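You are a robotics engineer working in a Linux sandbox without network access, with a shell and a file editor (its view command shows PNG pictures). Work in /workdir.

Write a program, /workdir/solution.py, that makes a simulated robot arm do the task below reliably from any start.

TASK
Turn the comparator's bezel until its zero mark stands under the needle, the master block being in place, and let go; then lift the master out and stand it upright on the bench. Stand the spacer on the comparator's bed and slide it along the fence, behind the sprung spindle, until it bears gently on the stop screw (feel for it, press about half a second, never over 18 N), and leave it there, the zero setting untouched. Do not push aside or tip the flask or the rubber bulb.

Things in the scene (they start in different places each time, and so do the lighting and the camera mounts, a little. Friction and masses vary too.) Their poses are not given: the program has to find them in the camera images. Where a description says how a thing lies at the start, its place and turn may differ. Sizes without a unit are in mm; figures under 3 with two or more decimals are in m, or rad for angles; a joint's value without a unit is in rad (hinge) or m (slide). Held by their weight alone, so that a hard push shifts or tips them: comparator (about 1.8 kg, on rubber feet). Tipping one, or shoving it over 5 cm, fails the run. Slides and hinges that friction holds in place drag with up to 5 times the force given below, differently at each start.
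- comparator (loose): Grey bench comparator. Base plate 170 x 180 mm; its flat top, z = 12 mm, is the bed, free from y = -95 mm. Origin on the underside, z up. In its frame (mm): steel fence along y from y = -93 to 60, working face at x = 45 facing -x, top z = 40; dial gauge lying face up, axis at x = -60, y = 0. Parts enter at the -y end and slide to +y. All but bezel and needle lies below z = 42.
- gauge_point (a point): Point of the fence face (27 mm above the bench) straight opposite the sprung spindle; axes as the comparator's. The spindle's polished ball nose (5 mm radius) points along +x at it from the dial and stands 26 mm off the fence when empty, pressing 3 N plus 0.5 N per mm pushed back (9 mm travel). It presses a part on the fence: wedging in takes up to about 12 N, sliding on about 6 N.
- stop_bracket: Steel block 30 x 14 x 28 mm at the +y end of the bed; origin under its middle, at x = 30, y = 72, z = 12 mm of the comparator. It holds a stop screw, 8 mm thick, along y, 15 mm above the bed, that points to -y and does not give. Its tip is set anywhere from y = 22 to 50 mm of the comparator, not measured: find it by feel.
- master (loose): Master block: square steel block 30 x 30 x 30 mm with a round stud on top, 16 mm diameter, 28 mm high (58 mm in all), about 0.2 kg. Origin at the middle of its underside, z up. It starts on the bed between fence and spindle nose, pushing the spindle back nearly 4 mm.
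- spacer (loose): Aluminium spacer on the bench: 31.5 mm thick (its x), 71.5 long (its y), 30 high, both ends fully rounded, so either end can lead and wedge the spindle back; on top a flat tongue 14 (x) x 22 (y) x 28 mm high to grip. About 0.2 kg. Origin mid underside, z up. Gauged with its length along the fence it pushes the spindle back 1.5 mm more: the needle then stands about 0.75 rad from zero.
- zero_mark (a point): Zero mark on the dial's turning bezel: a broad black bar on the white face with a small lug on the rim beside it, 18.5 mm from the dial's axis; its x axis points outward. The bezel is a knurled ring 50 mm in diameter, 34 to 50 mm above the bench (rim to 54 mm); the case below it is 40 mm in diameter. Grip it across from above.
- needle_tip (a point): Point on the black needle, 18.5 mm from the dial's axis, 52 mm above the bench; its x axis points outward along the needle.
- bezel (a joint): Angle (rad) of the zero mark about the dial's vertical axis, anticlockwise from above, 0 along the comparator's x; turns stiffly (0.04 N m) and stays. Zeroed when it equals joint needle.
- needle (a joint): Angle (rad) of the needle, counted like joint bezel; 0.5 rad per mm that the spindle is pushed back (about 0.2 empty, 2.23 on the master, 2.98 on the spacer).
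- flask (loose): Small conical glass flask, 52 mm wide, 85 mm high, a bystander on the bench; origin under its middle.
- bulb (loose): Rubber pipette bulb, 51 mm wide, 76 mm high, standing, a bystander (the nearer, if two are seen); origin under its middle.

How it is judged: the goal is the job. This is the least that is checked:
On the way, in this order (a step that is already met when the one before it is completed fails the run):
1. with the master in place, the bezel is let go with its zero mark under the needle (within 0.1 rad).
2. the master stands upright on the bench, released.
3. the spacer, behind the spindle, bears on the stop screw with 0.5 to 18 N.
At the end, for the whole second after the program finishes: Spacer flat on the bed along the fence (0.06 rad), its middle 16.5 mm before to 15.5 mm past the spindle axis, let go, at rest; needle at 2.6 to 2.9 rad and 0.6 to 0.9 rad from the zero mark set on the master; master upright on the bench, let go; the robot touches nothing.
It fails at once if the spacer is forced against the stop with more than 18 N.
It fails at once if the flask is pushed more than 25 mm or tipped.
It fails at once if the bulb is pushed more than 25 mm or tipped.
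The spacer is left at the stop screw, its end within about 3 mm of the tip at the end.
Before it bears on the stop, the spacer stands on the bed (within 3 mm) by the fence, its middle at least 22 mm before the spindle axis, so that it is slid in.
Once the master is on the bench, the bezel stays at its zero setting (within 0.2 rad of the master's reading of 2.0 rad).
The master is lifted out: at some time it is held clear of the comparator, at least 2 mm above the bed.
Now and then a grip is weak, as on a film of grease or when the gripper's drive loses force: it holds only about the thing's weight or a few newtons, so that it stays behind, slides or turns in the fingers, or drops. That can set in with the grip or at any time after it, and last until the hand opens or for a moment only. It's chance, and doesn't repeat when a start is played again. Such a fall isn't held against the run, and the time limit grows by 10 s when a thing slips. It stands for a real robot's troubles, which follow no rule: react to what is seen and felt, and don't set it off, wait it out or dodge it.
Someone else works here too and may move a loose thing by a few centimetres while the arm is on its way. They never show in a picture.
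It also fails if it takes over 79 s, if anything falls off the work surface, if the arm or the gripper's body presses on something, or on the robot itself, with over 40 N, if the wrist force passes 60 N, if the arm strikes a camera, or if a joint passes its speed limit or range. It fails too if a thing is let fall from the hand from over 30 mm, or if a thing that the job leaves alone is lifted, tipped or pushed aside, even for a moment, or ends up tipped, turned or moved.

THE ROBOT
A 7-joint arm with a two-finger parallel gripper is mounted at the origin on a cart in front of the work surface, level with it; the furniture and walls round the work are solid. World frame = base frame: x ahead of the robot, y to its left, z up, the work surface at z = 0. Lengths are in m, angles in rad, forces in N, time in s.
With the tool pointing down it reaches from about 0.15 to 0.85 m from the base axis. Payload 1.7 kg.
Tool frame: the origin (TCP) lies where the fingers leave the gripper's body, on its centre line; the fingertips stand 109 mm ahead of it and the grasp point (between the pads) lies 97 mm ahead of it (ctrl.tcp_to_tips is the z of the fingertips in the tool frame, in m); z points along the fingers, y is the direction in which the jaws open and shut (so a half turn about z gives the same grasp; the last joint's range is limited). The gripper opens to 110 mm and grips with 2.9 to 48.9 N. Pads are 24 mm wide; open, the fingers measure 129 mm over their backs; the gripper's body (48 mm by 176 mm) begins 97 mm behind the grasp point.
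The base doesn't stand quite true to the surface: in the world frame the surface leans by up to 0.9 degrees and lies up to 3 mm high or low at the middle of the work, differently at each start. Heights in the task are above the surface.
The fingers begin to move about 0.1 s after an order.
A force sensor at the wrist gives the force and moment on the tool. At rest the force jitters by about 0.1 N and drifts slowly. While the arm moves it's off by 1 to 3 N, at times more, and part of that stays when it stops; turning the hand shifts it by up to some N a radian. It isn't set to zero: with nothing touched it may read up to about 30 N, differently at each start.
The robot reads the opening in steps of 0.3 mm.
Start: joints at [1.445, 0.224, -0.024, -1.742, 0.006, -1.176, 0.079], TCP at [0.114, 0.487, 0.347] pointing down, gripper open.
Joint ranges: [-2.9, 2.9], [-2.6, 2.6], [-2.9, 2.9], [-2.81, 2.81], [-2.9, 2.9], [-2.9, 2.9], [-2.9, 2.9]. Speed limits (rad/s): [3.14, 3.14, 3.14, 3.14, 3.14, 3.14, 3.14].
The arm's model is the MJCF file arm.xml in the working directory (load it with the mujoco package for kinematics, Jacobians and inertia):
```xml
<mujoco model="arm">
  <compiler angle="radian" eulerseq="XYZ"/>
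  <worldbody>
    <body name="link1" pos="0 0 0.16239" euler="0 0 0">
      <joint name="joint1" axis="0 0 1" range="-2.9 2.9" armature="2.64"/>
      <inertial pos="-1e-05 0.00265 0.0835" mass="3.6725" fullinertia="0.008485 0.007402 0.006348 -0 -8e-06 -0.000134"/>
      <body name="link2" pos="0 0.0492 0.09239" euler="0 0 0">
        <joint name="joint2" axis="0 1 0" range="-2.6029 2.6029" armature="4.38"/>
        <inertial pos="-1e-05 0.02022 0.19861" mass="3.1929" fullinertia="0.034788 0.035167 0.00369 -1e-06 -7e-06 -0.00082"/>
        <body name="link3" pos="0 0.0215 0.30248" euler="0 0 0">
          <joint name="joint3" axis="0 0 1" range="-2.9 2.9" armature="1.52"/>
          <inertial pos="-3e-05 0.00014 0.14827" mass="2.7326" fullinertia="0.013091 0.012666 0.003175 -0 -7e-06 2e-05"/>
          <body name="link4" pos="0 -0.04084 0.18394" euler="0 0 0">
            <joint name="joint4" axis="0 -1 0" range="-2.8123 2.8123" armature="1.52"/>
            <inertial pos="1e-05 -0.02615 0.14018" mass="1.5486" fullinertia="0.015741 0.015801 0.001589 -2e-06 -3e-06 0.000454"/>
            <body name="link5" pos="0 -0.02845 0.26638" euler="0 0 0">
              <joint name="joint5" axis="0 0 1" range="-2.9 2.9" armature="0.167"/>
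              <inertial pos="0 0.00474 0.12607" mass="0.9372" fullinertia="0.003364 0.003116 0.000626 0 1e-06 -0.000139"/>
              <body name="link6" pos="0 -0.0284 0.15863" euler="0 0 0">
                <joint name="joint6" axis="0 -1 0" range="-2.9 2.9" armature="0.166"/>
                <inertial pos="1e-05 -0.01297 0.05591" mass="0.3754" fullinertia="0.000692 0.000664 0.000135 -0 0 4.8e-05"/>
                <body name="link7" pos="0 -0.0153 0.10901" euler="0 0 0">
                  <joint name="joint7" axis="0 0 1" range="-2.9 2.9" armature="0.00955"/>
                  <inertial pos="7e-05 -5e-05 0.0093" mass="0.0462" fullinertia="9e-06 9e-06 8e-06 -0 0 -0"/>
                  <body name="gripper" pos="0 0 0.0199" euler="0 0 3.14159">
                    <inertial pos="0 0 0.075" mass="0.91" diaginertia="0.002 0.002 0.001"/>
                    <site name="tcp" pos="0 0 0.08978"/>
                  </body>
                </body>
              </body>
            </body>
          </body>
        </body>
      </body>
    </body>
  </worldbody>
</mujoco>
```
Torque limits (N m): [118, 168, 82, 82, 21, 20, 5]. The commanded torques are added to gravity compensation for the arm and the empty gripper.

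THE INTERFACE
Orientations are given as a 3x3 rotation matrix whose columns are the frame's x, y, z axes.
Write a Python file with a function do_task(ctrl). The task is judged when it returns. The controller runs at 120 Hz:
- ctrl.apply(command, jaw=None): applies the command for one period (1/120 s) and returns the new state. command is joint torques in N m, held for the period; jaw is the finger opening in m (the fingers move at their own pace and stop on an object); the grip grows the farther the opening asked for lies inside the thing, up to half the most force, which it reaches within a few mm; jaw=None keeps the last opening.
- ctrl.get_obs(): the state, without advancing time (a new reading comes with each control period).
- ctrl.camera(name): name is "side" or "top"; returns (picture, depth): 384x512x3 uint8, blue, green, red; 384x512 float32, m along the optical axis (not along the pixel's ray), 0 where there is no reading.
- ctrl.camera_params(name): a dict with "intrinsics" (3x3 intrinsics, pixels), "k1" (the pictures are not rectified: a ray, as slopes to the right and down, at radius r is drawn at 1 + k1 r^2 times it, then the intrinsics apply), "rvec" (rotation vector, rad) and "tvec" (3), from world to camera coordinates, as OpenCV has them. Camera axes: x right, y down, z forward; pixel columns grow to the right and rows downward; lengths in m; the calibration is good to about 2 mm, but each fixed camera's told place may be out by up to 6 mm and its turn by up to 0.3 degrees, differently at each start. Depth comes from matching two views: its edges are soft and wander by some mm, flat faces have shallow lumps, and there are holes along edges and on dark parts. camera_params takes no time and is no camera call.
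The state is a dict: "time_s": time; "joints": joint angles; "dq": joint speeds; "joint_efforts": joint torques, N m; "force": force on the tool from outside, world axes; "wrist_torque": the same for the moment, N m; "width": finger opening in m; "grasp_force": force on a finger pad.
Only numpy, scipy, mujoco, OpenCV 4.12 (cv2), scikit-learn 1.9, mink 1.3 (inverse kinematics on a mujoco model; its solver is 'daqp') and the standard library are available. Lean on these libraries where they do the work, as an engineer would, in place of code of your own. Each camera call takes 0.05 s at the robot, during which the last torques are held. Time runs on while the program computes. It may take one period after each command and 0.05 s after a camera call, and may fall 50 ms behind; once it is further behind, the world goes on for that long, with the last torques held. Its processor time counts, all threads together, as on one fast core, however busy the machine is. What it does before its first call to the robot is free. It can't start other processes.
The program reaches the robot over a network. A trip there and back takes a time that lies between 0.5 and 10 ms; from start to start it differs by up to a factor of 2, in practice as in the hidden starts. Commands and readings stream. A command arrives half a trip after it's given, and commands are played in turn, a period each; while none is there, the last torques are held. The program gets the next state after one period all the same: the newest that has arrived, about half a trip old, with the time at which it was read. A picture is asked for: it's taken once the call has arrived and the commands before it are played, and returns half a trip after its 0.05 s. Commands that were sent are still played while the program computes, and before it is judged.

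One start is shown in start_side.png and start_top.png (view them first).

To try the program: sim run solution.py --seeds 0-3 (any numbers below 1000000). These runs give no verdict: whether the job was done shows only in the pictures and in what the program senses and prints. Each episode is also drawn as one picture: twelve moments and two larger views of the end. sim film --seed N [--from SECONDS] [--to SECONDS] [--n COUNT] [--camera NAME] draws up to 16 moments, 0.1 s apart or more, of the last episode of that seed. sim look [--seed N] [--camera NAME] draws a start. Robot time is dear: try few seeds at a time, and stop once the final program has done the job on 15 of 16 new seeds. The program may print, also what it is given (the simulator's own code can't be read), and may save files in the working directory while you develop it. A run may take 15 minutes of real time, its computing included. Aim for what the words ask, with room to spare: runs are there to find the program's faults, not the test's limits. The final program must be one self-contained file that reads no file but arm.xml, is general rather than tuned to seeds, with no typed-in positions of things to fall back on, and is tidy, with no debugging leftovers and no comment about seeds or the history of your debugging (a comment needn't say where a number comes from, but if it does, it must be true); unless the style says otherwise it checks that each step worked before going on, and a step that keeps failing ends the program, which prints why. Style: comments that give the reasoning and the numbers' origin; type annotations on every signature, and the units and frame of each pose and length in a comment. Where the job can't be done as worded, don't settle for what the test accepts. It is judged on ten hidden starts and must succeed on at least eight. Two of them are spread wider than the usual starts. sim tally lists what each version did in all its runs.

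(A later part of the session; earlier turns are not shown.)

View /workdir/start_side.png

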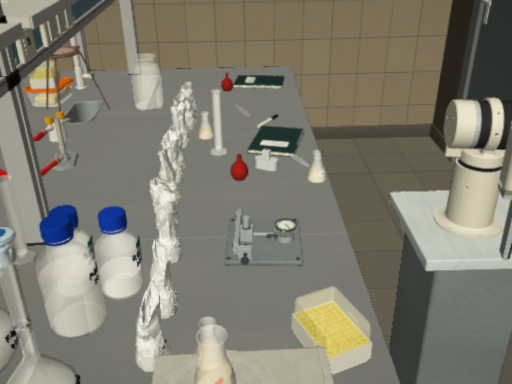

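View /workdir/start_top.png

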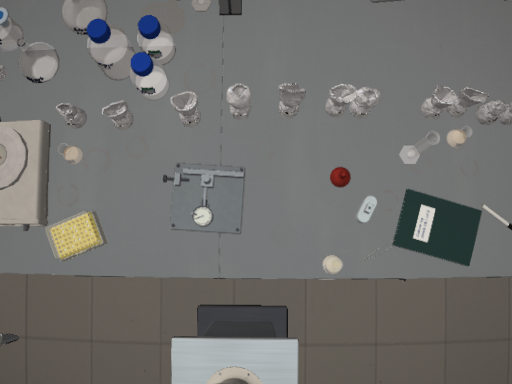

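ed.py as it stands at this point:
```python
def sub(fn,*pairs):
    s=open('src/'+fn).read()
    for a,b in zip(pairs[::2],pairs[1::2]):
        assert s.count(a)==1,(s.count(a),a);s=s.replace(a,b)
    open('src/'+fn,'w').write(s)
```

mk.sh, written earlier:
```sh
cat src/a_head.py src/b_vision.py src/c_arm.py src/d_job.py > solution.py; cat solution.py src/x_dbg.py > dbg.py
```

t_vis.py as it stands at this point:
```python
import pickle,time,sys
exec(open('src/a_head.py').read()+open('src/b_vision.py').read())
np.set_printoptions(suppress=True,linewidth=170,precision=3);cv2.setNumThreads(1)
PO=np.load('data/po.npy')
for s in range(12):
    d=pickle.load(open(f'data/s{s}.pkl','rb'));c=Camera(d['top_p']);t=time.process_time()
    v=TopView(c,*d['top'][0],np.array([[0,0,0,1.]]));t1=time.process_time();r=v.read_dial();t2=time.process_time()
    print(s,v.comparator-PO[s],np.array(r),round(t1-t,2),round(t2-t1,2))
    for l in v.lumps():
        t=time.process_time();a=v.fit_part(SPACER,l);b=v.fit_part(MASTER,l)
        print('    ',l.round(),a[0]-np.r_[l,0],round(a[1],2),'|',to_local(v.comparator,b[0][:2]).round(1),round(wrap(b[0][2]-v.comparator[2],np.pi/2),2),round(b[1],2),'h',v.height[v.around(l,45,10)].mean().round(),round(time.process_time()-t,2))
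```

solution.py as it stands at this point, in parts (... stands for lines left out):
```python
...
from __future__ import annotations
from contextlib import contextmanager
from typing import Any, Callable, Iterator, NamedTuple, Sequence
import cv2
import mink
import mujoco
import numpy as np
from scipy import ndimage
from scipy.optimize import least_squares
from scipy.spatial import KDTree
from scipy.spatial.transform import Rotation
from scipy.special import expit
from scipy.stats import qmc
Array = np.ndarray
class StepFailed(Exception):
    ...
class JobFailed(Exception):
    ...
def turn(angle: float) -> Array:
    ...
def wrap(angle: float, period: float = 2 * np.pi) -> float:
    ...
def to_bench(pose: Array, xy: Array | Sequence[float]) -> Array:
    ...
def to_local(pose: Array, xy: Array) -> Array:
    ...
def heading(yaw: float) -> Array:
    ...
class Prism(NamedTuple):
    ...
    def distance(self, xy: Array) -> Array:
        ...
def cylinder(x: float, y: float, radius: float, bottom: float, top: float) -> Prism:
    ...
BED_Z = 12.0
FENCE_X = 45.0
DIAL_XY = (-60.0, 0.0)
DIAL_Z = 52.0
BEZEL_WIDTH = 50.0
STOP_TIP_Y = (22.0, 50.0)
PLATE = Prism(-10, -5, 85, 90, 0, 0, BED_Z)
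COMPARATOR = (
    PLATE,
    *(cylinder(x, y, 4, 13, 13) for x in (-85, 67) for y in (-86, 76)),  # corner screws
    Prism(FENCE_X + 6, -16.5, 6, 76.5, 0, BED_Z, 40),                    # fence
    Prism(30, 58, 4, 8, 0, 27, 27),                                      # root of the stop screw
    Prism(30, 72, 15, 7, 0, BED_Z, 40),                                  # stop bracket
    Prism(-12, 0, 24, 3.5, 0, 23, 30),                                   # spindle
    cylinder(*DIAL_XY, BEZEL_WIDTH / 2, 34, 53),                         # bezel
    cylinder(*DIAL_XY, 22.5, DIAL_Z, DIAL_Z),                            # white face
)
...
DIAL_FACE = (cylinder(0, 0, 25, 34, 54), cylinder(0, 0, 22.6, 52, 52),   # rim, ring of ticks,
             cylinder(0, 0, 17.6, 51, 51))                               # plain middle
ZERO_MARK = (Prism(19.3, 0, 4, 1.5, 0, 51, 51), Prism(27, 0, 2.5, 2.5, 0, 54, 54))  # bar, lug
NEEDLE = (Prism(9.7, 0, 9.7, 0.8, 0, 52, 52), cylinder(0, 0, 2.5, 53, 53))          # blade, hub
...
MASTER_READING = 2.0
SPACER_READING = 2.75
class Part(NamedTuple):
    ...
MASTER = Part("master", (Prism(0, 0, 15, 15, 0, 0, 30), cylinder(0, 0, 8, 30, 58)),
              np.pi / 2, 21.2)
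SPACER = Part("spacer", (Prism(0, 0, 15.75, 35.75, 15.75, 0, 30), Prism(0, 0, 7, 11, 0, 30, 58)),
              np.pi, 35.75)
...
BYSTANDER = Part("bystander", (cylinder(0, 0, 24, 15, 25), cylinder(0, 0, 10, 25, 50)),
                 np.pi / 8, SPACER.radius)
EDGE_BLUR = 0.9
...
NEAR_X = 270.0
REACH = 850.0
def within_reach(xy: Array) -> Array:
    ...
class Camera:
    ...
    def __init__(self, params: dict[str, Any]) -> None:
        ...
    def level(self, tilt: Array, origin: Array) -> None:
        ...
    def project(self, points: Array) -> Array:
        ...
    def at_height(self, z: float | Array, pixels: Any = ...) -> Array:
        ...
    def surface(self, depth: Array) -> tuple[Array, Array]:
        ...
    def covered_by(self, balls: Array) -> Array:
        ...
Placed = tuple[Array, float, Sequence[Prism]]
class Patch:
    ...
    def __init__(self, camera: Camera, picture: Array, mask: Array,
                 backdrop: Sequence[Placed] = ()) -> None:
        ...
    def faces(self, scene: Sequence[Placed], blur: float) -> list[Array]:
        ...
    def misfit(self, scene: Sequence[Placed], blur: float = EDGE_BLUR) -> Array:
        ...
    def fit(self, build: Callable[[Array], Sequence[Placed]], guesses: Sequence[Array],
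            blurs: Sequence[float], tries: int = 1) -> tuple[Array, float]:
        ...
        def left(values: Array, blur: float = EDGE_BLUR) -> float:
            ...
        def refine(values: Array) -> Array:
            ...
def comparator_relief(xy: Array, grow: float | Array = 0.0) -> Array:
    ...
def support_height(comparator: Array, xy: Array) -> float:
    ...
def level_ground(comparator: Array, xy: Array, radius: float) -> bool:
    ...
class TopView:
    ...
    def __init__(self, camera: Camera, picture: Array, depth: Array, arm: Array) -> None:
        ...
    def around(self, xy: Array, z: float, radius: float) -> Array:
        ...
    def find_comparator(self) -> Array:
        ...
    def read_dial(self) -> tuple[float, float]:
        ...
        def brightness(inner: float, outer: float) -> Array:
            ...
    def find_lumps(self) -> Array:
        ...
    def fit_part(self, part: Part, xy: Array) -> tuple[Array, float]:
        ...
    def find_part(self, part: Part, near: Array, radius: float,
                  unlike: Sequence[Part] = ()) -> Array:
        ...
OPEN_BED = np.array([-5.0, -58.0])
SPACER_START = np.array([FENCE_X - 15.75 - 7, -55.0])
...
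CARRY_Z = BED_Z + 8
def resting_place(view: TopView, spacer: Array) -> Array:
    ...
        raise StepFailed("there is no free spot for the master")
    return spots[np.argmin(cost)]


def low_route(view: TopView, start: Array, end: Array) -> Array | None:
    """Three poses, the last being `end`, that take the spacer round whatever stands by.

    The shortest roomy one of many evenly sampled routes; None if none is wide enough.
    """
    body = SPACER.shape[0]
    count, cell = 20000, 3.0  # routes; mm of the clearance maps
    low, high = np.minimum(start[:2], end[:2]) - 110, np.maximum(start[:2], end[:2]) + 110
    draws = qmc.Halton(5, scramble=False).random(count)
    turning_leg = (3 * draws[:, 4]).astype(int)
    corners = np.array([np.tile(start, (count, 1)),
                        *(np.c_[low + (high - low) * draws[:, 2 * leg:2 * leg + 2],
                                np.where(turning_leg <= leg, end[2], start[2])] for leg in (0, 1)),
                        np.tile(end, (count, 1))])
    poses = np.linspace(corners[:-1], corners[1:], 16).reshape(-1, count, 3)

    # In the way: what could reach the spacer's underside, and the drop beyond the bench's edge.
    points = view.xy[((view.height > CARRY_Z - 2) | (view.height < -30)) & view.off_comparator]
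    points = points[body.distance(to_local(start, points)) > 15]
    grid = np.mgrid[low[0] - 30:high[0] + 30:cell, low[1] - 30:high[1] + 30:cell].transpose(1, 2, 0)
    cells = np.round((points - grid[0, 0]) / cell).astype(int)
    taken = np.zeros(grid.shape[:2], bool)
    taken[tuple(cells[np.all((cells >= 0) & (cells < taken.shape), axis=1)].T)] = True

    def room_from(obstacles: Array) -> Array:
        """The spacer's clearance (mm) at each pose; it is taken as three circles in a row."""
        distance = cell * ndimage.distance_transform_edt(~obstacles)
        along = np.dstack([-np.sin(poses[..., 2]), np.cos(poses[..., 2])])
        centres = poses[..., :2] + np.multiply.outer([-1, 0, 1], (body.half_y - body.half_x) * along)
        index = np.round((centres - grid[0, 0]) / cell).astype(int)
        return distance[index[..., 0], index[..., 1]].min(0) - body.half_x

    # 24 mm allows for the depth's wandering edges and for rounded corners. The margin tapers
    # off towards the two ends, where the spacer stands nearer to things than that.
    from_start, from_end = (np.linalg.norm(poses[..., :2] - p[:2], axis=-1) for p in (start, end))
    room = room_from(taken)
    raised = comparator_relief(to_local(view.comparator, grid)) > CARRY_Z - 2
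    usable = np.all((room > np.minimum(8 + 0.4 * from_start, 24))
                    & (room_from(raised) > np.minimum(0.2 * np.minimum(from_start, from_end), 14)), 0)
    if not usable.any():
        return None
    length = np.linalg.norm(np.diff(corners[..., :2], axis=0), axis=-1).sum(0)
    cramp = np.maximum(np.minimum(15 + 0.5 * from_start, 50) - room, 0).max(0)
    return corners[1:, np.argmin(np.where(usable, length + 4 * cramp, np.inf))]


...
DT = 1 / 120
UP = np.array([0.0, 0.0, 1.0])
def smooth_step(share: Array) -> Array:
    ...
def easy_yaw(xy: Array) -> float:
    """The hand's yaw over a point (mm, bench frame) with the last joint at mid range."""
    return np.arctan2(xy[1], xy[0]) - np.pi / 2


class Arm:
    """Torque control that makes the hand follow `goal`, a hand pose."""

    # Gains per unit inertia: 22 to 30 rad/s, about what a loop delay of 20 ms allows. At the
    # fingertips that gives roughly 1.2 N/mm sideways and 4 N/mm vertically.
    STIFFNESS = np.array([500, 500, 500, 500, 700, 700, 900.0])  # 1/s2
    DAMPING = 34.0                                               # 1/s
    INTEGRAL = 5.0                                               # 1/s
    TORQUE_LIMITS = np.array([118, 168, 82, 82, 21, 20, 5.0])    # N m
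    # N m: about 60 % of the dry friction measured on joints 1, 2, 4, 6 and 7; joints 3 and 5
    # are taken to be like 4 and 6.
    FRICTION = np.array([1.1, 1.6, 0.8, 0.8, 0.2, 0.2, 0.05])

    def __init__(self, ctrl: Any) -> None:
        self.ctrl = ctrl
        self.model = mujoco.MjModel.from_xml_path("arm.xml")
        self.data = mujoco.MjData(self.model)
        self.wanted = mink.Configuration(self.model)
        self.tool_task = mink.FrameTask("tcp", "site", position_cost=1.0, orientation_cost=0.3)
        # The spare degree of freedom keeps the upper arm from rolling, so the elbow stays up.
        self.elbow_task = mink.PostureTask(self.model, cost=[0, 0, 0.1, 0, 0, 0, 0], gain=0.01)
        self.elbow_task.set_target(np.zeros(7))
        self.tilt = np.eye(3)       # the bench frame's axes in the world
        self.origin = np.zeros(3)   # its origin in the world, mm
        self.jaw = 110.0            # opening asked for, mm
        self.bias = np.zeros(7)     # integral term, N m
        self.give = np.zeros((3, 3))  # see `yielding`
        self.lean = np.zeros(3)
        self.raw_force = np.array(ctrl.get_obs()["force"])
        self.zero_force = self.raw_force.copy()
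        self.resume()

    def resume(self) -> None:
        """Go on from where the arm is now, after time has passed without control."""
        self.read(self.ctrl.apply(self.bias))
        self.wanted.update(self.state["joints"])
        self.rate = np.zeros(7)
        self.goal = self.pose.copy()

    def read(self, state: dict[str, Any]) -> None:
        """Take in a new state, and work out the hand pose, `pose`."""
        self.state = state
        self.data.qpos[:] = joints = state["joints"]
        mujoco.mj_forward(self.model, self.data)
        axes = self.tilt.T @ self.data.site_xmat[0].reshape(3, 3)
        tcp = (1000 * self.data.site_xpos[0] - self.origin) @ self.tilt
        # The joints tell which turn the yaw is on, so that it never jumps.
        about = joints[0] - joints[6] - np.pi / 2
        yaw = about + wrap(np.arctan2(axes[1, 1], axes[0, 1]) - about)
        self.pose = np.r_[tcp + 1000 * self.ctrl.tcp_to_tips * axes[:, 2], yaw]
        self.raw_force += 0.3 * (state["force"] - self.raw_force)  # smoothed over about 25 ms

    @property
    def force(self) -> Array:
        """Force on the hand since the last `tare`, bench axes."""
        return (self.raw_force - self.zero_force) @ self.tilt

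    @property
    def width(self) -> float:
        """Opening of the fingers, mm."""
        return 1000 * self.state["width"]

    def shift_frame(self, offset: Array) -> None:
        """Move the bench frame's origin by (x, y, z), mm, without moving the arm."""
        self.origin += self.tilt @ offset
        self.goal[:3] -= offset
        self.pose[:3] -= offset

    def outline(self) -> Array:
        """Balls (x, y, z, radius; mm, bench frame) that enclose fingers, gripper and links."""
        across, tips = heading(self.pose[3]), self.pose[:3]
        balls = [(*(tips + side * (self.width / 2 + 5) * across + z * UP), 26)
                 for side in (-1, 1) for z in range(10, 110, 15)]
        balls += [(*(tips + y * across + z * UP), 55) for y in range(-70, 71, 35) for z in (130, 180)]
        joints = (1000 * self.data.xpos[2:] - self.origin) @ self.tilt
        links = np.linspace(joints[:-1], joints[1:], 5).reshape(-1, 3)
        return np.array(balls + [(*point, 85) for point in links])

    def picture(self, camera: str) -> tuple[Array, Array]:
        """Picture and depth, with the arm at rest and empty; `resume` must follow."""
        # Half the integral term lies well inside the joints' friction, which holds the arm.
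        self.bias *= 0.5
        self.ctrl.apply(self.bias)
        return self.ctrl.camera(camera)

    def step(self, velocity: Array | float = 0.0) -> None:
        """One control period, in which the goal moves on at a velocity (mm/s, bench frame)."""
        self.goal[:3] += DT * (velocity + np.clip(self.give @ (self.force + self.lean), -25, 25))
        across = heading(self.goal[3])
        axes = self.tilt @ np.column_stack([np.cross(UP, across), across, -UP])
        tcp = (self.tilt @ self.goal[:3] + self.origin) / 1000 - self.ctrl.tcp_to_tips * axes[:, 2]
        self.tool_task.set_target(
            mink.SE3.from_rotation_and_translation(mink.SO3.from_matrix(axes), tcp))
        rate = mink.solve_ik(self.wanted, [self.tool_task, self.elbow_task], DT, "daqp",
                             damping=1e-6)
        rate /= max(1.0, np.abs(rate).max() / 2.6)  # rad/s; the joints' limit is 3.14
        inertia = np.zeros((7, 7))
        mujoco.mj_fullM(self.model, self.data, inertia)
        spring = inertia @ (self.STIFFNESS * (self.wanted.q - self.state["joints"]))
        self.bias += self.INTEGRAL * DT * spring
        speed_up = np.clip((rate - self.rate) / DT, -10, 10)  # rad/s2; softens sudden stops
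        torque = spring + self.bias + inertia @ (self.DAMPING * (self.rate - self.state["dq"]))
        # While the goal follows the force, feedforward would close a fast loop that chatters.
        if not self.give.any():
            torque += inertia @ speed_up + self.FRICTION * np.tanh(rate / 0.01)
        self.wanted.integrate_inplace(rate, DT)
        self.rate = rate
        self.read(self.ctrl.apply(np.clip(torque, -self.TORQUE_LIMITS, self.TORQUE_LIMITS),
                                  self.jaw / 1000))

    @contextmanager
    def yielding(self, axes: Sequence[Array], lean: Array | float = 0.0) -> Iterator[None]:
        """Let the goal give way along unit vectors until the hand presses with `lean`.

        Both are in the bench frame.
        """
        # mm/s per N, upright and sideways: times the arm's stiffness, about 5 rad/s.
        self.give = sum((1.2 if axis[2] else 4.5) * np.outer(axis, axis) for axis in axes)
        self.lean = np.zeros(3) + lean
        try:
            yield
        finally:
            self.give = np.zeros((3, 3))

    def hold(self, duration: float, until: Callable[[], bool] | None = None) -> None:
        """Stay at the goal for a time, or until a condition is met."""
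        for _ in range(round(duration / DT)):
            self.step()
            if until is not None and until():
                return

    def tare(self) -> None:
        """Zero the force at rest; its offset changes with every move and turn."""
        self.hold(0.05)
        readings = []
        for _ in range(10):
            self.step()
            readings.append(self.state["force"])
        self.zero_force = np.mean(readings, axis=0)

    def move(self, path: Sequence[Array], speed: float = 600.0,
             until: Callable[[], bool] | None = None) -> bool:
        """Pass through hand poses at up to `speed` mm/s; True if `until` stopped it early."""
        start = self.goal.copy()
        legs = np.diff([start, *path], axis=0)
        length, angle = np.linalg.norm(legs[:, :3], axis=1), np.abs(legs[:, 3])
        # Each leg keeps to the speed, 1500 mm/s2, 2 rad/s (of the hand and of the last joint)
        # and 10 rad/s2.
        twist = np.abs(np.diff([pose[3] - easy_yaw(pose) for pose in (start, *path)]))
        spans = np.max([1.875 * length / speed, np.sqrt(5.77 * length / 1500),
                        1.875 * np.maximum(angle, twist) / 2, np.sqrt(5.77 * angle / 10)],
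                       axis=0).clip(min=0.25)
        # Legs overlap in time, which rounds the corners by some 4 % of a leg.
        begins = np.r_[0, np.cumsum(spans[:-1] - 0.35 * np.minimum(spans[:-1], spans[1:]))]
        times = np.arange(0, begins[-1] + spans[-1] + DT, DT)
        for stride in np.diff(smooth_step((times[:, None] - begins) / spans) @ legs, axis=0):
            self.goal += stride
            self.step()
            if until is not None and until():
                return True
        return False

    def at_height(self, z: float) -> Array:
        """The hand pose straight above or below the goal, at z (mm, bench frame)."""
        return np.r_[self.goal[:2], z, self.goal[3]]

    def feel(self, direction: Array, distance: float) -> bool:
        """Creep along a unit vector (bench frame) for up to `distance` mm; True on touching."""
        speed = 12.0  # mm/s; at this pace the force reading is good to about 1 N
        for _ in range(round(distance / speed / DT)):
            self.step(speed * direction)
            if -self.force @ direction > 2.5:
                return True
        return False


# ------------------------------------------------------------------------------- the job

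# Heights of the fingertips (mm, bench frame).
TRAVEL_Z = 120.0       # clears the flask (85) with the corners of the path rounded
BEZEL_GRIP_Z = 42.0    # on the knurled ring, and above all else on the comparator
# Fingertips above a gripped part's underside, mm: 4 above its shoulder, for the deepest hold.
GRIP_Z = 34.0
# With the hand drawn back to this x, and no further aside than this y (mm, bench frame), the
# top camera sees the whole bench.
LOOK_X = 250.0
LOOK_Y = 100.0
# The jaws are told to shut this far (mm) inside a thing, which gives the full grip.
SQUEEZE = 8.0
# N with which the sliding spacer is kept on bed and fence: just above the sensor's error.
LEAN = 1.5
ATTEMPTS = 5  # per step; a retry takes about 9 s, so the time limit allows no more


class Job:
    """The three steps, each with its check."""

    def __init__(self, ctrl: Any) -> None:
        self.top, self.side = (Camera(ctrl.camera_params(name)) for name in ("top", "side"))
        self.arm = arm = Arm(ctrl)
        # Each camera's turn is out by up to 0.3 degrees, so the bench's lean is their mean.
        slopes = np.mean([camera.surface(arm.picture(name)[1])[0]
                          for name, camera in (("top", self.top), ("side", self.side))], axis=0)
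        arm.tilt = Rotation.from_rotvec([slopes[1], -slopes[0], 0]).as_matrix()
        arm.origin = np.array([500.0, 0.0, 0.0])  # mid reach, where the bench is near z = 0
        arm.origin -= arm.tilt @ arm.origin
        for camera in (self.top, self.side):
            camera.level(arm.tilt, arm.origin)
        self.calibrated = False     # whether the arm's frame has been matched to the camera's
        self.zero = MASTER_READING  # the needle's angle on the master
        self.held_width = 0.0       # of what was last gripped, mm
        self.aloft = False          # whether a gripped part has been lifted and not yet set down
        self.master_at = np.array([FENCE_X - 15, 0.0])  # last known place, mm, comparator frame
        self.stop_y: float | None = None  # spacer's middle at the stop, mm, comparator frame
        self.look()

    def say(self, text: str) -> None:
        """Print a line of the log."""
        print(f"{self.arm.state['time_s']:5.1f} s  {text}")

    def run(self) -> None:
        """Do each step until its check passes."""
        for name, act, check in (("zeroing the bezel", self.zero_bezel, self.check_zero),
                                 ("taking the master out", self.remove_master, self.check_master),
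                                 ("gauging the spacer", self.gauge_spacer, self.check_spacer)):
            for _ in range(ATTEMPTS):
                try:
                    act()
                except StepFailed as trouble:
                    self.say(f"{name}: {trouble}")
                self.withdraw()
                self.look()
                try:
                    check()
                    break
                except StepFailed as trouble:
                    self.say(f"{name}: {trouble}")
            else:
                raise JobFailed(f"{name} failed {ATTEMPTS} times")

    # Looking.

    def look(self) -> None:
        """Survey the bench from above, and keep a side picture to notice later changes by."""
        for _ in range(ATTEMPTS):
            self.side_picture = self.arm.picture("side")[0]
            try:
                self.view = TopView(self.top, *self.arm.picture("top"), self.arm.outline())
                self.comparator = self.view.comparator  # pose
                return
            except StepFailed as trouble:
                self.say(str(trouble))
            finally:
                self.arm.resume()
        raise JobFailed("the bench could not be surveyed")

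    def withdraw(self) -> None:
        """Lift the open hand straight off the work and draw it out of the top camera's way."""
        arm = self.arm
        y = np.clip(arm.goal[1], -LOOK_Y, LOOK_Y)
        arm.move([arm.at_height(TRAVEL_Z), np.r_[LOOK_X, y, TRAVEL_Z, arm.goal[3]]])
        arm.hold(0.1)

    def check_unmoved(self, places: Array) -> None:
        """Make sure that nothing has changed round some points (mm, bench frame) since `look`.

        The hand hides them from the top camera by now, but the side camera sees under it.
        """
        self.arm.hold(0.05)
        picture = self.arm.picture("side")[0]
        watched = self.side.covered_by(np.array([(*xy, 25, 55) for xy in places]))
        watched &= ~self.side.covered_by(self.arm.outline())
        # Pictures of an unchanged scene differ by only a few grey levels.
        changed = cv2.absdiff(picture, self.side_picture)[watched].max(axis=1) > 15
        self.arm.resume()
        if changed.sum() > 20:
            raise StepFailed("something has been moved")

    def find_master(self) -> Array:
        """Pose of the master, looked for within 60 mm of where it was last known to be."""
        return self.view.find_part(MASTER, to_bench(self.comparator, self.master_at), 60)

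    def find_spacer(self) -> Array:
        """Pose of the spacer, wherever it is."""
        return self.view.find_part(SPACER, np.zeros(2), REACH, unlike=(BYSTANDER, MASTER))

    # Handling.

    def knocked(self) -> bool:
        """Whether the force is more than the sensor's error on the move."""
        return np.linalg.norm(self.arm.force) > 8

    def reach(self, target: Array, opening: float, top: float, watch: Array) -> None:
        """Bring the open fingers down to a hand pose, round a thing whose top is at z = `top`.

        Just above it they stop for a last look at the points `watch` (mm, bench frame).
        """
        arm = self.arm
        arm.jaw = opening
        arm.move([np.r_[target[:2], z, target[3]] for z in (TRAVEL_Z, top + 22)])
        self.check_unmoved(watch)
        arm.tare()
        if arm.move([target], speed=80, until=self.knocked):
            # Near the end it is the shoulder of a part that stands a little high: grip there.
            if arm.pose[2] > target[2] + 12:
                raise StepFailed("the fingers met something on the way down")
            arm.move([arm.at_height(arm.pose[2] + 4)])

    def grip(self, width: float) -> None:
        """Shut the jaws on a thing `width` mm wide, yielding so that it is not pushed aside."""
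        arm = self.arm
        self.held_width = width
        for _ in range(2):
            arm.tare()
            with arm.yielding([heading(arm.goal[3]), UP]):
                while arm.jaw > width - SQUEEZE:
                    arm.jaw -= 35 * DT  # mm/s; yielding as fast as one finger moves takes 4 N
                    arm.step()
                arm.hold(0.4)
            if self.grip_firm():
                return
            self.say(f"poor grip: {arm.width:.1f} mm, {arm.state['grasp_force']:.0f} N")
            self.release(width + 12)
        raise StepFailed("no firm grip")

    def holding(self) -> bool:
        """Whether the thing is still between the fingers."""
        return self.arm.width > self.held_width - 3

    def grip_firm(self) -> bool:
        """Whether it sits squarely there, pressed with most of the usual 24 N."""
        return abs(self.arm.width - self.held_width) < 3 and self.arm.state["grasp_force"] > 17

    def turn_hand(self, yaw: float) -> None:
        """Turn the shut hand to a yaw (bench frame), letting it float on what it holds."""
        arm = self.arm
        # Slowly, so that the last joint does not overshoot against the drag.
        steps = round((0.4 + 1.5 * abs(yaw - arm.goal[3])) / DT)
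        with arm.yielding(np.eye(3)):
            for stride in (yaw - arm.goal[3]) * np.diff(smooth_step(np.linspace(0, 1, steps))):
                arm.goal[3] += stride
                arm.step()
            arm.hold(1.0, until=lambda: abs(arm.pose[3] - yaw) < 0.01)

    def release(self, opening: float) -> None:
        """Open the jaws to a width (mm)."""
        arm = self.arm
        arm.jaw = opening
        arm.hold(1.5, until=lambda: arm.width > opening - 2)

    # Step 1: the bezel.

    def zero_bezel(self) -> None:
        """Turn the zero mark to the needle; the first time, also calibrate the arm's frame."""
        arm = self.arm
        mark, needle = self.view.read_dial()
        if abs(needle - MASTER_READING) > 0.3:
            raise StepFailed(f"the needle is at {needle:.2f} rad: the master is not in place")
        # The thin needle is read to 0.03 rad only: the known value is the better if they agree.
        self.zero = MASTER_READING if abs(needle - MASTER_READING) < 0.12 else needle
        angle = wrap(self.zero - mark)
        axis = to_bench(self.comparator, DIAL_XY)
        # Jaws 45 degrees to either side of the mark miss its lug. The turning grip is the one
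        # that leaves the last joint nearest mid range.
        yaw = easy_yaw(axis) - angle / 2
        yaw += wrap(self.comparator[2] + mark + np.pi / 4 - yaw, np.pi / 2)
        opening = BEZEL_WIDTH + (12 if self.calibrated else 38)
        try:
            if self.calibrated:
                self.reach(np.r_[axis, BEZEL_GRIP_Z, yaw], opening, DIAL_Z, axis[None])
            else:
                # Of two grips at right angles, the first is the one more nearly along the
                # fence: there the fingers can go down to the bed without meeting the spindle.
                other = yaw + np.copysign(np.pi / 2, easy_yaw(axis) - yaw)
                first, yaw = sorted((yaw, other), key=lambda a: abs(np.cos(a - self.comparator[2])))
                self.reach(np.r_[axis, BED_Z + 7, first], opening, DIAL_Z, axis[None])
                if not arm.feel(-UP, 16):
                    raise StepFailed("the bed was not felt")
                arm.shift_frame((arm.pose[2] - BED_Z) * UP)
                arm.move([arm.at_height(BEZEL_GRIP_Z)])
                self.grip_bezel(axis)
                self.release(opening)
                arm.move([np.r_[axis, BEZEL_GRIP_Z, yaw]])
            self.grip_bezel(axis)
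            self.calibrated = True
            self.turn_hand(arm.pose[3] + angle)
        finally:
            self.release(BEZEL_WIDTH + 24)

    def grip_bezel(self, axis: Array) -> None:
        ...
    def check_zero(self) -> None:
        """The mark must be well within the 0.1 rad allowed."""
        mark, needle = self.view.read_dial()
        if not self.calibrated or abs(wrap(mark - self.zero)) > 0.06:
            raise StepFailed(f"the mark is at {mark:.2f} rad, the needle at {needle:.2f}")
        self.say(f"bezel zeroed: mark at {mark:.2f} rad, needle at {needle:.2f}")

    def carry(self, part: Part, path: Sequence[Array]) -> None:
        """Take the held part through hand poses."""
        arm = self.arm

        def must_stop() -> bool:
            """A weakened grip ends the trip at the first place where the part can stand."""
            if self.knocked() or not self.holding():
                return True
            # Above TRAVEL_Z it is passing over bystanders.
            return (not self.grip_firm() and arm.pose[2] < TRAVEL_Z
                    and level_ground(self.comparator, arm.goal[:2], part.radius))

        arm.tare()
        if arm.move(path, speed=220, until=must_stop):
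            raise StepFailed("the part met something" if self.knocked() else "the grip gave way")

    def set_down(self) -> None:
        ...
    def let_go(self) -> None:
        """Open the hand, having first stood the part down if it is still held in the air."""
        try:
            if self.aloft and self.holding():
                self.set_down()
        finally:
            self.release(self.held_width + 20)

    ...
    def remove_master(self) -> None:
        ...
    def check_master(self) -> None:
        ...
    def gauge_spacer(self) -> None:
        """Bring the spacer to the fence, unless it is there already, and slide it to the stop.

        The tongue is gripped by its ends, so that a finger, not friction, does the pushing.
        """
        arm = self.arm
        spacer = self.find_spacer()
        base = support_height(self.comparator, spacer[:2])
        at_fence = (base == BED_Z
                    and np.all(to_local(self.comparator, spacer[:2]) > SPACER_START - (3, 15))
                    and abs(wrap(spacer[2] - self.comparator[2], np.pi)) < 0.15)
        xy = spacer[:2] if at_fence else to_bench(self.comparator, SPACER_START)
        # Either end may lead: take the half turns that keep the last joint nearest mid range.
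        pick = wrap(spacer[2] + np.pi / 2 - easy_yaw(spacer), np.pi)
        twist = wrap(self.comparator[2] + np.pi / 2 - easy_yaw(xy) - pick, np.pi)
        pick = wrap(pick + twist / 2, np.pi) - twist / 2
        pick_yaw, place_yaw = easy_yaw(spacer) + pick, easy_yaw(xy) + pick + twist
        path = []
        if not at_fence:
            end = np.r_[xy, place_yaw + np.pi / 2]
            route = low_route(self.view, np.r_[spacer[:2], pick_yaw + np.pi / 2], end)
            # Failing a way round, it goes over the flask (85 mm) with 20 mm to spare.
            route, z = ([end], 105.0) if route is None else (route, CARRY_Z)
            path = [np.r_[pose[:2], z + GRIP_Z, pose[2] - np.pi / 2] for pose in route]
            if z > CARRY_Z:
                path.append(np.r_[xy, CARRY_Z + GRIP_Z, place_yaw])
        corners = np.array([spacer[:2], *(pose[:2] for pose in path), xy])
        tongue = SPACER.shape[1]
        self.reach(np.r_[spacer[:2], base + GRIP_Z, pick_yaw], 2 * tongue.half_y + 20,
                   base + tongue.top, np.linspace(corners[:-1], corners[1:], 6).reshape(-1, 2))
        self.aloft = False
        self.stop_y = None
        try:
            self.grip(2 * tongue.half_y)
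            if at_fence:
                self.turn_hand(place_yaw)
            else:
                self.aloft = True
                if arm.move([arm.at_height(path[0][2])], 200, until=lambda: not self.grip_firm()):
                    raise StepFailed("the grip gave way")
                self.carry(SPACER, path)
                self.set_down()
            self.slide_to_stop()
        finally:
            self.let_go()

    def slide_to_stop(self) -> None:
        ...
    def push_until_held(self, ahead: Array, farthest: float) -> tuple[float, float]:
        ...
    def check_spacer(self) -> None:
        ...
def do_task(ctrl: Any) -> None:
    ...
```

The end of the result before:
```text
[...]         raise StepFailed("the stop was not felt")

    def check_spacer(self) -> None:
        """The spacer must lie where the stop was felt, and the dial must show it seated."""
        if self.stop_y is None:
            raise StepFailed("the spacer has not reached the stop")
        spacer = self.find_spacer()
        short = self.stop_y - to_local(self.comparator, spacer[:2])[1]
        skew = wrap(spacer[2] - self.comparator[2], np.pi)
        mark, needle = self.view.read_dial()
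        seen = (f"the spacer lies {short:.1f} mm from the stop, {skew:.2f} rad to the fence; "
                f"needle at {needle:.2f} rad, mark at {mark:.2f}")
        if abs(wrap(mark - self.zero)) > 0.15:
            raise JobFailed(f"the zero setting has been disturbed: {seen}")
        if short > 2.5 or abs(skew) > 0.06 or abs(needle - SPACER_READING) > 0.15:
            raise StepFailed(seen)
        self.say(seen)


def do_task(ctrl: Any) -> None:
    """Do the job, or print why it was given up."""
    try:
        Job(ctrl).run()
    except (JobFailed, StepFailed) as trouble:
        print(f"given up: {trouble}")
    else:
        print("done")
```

```bash
cd /workdir; python - <<'E'
from ed import sub
sub('b_vision.py','20000, 3.0','8000, 3.0',
'''    The shortest roomy one of many evenly sampled routes; None if none is wide enough.
''','''    The shortest roomy one of many evenly sampled routes; None if none is wide enough. The
    yaws must be a quarter turn on from the hand's, so that they also tell the last joint's angle.
''',
'''        centres = poses[..., :2] + np.multiply.outer([-1, 0, 1], (body.half_y - body.half_x) * along)
        index = np.round((centres - grid[0, 0]) / cell).astype(int)
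''','','''        along = np.dstack([-np.sin(poses[..., 2]), np.cos(poses[..., 2])])
''','','''    def room_from(''','''    # The spacer's footprint is taken as three circles in a row.
    along = (body.half_y - body.half_x) * np.dstack([-np.sin(poses[..., 2]), np.cos(poses[..., 2])])
    centres = poses[..., :2] + np.multiply.outer([-1, 0, 1], along)
    index = np.round((centres - grid[0, 0]) / cell).astype(int)

    def room_from(''',' at each pose; it is taken as three circles in a row.',' from the marked cells, at each pose.',
'''    usable = np.all((room > np.minimum(8 + 0.4 * from_start, 24))
                    & (room_from(raised) > np.minimum(0.2 * np.minimum(from_start, from_end), 14)), 0)
''','''    last_joint = np.arctan2(poses[..., 1], poses[..., 0]) - poses[..., 2]  # its range is 2.9
    usable = np.all([room > np.minimum(8 + 0.4 * from_start, 24),
                     room_from(raised) > np.minimum(0.2 * np.minimum(from_start, from_end), 14),
                     np.abs(last_joint) < 2.65], axis=(0, 1))
''')
sub('c_arm.py','''55) for y in range(-70, 71, 35) for z in (130, 180)]''','''55)
                  for y in range(-70, 71, 35) for z in (130, 180)]''',
'''        self.tilt = np.eye(3) ''','''        self.limits = [mink.ConfigurationLimit(self.model, min_distance_from_limits=0.08)]
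        self.tilt = np.eye(3) ''','damping=1e-6)','damping=1e-6, limits=self.limits)')
s=open('src/d_job.py').read()
i=s.index('    def carry(');j=s.index('    # Step 2');blk=s[i:j];s=s[:i]+s[j:]
s=s.replace('    # Step 1: the bezel.',blk+'    # Step 1: the bezel.');open('src/d_job.py','w').write(s)
sub('d_job.py','''                if not arm.feel(-UP, 16)''','''                arm.tare()
                if not arm.feel(-UP, 16)''','''                self.reach(np.r_[axis, BED_Z + 7''','''                # The bench's offset and lean may put the bed 5 mm high or low.
                self.reach(np.r_[axis, BED_Z + 7''','''        opening = BEZEL_WIDTH + (12''','''        # Before the calibration the fingers must clear the lug by the camera's whole error.
        opening = BEZEL_WIDTH + (12''','''{ATTEMPTS} times")
''','''{ATTEMPTS} times")
        self.check_master()
''','''        finally:
            self.master_at''','''            self.set_down()
        finally:
            self.master_at''','read to 0.03 rad only: the known value is the better if they agree.','read to about 0.04 rad: the known value is better if they agree.')
E
sh mk.sh; python - <<'E'
import mujoco,numpy as np
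m=mujoco.MjModel.from_xml_path('arm.xml');d=mujoco.MjData(m)
import pickle;L=pickle.load(open('data/r57.pkl','rb'))[0];d.qpos[:]=L[-400]['joints'];mujoco.mj_forward(m,d)
M=np.zeros((7,7));mujoco.mj_fullM(m,d,M);J=np.zeros((3,7));mujoco.mj_jac(m,d,J,None,d.site_xpos[0]-[0,0,.109],8)
print(1e-3/np.diag(J@np.linalg.inv(M*np.array([500]*4+[700,700,900]))@J.T))
E
awk 'length>100' solution.py; sim run solution.py --seeds 100-107 | grep -v -e printed -e drawn
```

```text
[1.04507636 1.30642596 5.12651736]
seed 100: ran (42.25 s, 2.1 s of it while the program computed)
  peaks (forces smoothed over 0.04 s; joint_speed as a share of its limit): {'wrist_N': 8.04, 'joint_speed': 0.64}
     14.1 s  bezel zeroed: mark at 2.01 rad, needle at 1.99
     23.6 s  the master stands on the bench
     38.5 s  stop felt at y = -5.2 mm, pushing with 7.7 N
     40.4 s  the spacer lies 0.3 mm from the stop, 0.00 rad to the fence; needle at 2.72 rad, mark at 2.00
     40.4 s  the master stands on the bench
    done
seed 101: ran (44.83 s, 2.02 s of it while the program computed)
  peaks (forces smoothed over 0.04 s; joint_speed as a share of its limit): {'wrist_N': 7.64, 'joint_speed': 0.64}
     14.1 s  bezel zeroed: mark at 2.02 rad, needle at 1.96
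     23.8 s  the master stands on the bench
     28.9 s  poor grip: 22.1 mm, 8 N
     41.0 s  stop felt at y = 6.2 mm, pushing with 7.9 N
     43.0 s  the spacer lies 0.4 mm from the stop, -0.01 rad to the fence; needle at 2.73 rad, mark at 2.02
     43.0 s  the master stands on the bench
    done
seed 102: ran (49.74 s, 2.78 s of it while the program computed)
  peaks (forces smoothed over 0.04 s; joint_speed as a share of its limit): {'wrist_N': 7.67, 'joint_speed': 0.64}; upsets: ['spacer was moved 26 mm at 27.2 s']
     14.6 s  bezel zeroed: mark at 2.03 rad, needle at 1.97
     25.9 s  the master stands on the bench
     28.3 s  gauging the spacer: something has been moved
     30.0 s  gauging the spacer: the spacer has not reached the stop
     45.8 s  stop felt at y = -3.7 mm, pushing with 7.5 N
     47.9 s  the spacer lies 0.5 mm from the stop, -0.01 rad to the fence; needle at 2.72 rad, mark at 2.02
     47.9 s  the master stands on the bench
    done
seed 103: ran (46.13 s, 2.41 s of it while the program computed)
  peaks (forces smoothed over 0.04 s; joint_speed as a share of its limit): {'wrist_N': 7.51, 'joint_speed': 0.64}; upsets: ['spacer was moved 18 mm at 21.1 s']
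     14.8 s  bezel zeroed: mark at 2.01 rad, needle at 2.03
     25.1 s  the master stands on the bench
     42.1 s  stop felt at y = 7.6 mm, pushing with 7.4 N
     44.2 s  the spacer lies 0.4 mm from the stop, -0.00 rad to the fence; needle at 2.71 rad, mark at 2.01
     44.2 s  the master stands on the bench
    done
seed 104: ran (44.2 s, 2.16 s of it while the program computed)
  peaks (forces smoothed over 0.04 s; joint_speed as a share of its limit): {'wrist_N': 8.6, 'joint_speed': 0.67}
     14.4 s  bezel zeroed: mark at 1.97 rad, needle at 1.96
     25.9 s  the master stands on the bench
     40.3 s  stop felt at y = 2.0 mm, pushing with 7.8 N
     42.4 s  the spacer lies 0.3 mm from the stop, 0.00 rad to the fence; needle at 2.71 rad, mark at 1.97
     42.4 s  the master stands on the bench
    done
seed 105: ran (47.75 s, 2.8 s of it while the program computed)
  peaks (forces smoothed over 0.04 s; joint_speed as a share of its limit): {'wrist_N': 7.7, 'joint_speed': 0.67}; upsets: ['spacer was moved 29 mm at 25.5 s']
     14.2 s  bezel zeroed: mark at 2.01 rad, needle at 1.96
     24.2 s  the master stands on the bench
     26.5 s  gauging the spacer: something has been moved
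     28.3 s  gauging the spacer: the spacer has not reached the stop
     43.7 s  stop felt at y = 7.8 mm, pushing with 7.4 N
     46.0 s  the spacer lies 0.7 mm from the stop, 0.00 rad to the fence; needle at 2.69 rad, mark at 2.00
     46.0 s  the master stands on the bench
    done
seed 106: ran (41.29 s, 1.95 s of it while the program computed)
  peaks (forces smoothed over 0.04 s; joint_speed as a share of its limit): {'wrist_N': 8.0, 'joint_speed': 0.64}
     13.9 s  bezel zeroed: mark at 1.94 rad, needle at 1.94
     23.8 s  the master stands on the bench
     37.4 s  stop felt at y = -10.8 mm, pushing with 7.5 N
     39.5 s  the spacer lies 0.6 mm from the stop, 0.01 rad to the fence; needle at 2.73 rad, mark at 1.94
     39.5 s  the master stands on the bench
    done
seed 107: ran (41.63 s, 1.85 s of it while the program computed)
  peaks (forces smoothed over 0.04 s; joint_speed as a share of its limit): {'wrist_N': 7.93, 'joint_speed': 0.64}
     14.2 s  bezel zeroed: mark at 1.97 rad, needle at 1.97
     24.0 s  the master stands on the bench
     37.9 s  stop felt at y = -6.8 mm, pushing with 7.8 N
     39.9 s  the spacer lies 0.2 mm from the stop, 0.00 rad to the fence; needle at 2.69 rad, mark at 1.97
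     39.9 s  the master stands on the bench
    done
8 run
```

```bash
cd /workdir; sim run solution.py --seeds 108-115 | grep -v -e printed -e drawn; sim tally; python - <<'E'
import cv2,glob,numpy as np
T=[cv2.resize(cv2.imread(glob.glob(f'pics/film_*_{s}.png')[0])[810:1000,170:490],None,fx=1.5,fy=1.5,interpolation=2) for s in range(100,116)]
cv2.imwrite('pics/a.png',np.vstack([np.hstack(T[i:i+4]) for i in range(0,16,4)]))
E
```

View /workdir/pics/a.png

```text
seed 108: ran (44.08 s, 2.29 s of it while the program computed)
  peaks (forces smoothed over 0.04 s; joint_speed as a share of its limit): {'wrist_N': 8.21, 'joint_speed': 0.64}; upsets: ['spacer was moved 27 mm at 20.3 s']
     14.0 s  bezel zeroed: mark at 1.99 rad, needle at 1.99
     23.9 s  the master stands on the bench
     40.2 s  stop felt at y = 2.4 mm, pushing with 7.3 N
     42.2 s  the spacer lies 0.6 mm from the stop, 0.01 rad to the fence; needle at 2.70 rad, mark at 1.98
     42.2 s  the master stands on the bench
    done
seed 109: ran (41.39 s, 2.17 s of it while the program computed)
  peaks (forces smoothed over 0.04 s; joint_speed as a share of its limit): {'wrist_N': 8.58, 'joint_speed': 0.73}
     13.3 s  bezel zeroed: mark at 2.02 rad, needle at 2.00
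     22.9 s  the master stands on the bench
     37.5 s  stop felt at y = 1.4 mm, pushing with 8.1 N
     39.5 s  the spacer lies 0.3 mm from the stop, 0.00 rad to the fence; needle at 2.74 rad, mark at 2.02
     39.5 s  the master stands on the bench
    done
seed 110: ran (60.83 s, 4.09 s of it while the program computed)
  peaks (forces smoothed over 0.04 s; joint_speed as a share of its limit): {'wrist_N': 11.72, 'joint_speed': 0.64}
     14.5 s  bezel zeroed: mark at 2.00 rad, needle at 1.97
     24.4 s  the master stands on the bench
     37.6 s  stop felt at y = -5.7 mm, pushing with 8.6 N
     39.7 s  gauging the spacer: the spacer lies 409.9 mm from the stop, 1.31 rad to the fence; needle at 2.70 rad, mark at 2.00
     45.4 s  poor grip: 13.7 mm, 0 N
     46.8 s  poor grip: 14.0 mm, 0 N
     47.3 s  gauging the spacer: no firm grip
     49.4 s  gauging the spacer: the spacer has not reached the stop
     57.0 s  stop felt at y = -4.4 mm, pushing with 10.2 N
     59.0 s  the spacer lies 2.2 mm from the stop, -0.00 rad to the fence; needle at 2.69 rad, mark at 2.03
     59.0 s  the master stands on the bench
    done
seed 111: ran (52.09 s, 2.85 s of it while the program computed)
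  peaks (forces smoothed over 0.04 s; joint_speed as a share of its limit): {'wrist_N': 9.9, 'joint_speed': 0.64}
     14.1 s  bezel zeroed: mark at 2.02 rad, needle at 2.01
     23.8 s  the master stands on the bench
     28.6 s  poor grip: 22.1 mm, 10 N
     33.1 s  gauging the spacer: the part met something
     34.8 s  gauging the spacer: the spacer has not reached the stop
     48.2 s  stop felt at y = 7.4 mm, pushing with 7.5 N
     50.3 s  the spacer lies 0.7 mm from the stop, 0.00 rad to the fence; needle at 2.71 rad, mark at 2.02
     50.3 s  the master stands on the bench
    done
seed 112: ran (46.8 s, 2.11 s of it while the program computed)
  peaks (forces smoothed over 0.04 s; joint_speed as a share of its limit): {'wrist_N': 8.44, 'joint_speed': 0.65}
     14.3 s  bezel zeroed: mark at 1.99 rad, needle at 2.01
     25.3 s  the master stands on the bench
     42.9 s  stop felt at y = 9.6 mm, pushing with 8.0 N
     44.9 s  the spacer lies 0.0 mm from the stop, -0.00 rad to the fence; needle at 2.68 rad, mark at 1.99
     44.9 s  the master stands on the bench
    done
seed 113: ran (45.25 s, 2.02 s of it while the program computed)
  peaks (forces smoothed over 0.04 s; joint_speed as a share of its limit): {'wrist_N': 7.97, 'joint_speed': 0.64}
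     14.4 s  bezel zeroed: mark at 2.01 rad, needle at 1.97
     19.0 s  poor grip: 15.8 mm, 9 N
     25.8 s  the master stands on the bench
     41.3 s  stop felt at y = 4.4 mm, pushing with 7.8 N
     43.5 s  the spacer lies 0.7 mm from the stop, 0.00 rad to the fence; needle at 2.74 rad, mark at 2.00
     43.5 s  the master stands on the bench
    done
seed 114: ran (42.61 s, 2.11 s of it while the program computed)
  peaks (forces smoothed over 0.04 s; joint_speed as a share of its limit): {'wrist_N': 7.61, 'joint_speed': 0.66}
     15.4 s  bezel zeroed: mark at 2.02 rad, needle at 2.00
     25.7 s  the master stands on the bench
     38.6 s  stop felt at y = -12.9 mm, pushing with 7.4 N
     40.8 s  the spacer lies 0.5 mm from the stop, -0.00 rad to the fence; needle at 2.70 rad, mark at 2.01
     40.8 s  the master stands on the bench
    done
seed 115: ran (49.63 s, 2.8 s of it while the program computed)
  peaks (forces smoothed over 0.04 s; joint_speed as a share of its limit): {'wrist_N': 9.03, 'joint_speed': 0.64}
     14.6 s  bezel zeroed: mark at 1.97 rad, needle at 1.97
     24.5 s  the master stands on the bench
     30.6 s  gauging the spacer: the grip gave way
     32.3 s  gauging the spacer: the spacer has not reached the stop
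     45.8 s  stop felt at y = -7.8 mm, pushing with 8.8 N
     47.9 s  the spacer lies 0.6 mm from the stop, -0.00 rad to the fence; needle at 2.69 rad, mark at 1.97
     47.9 s  the master stands on the bench
    done
8 run
version 1, grab.py: 1 runs, on seeds 0; peak wrist force 0 N, highest fall 0 mm, largest shift of a thing to be left alone 0 mm
version 2, grab.py: 11 runs, on seeds 1-11; peak wrist force 0 N, highest fall 0 mm, largest shift of a thing to be left alone 0 mm
version 3, idrun.py: 1 runs, on seeds 0; peak wrist force 2 N, highest fall 0 mm, largest shift of a thing to be left alone 0 mm
version 4, dbg.py: 1 runs, on seeds 0; peak wrist force 9 N, highest fall 0 mm, largest shift of a thing to be left alone 0 mm
version 5, dbg.py: 3 runs, on seeds 4-6; peak wrist force 9 N, highest fall 0 mm, largest shift of a thing to be left alone 0 mm
version 6, dbg.py: 8 runs, on seeds 7-14; peak wrist force 9 N, highest fall 0 mm, largest shift of a thing to be left alone 0 mm
version 7, inj.py: 2 runs, on seeds 2-3; peak wrist force 9 N, highest fall 64 mm, largest shift of a thing to be left alone 0 mm
version 8, solution.py as it stands: 16 runs, on seeds 100-115; peak wrist force 12 N, highest fall 0 mm, largest shift of a thing to be left alone 0 mm
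```

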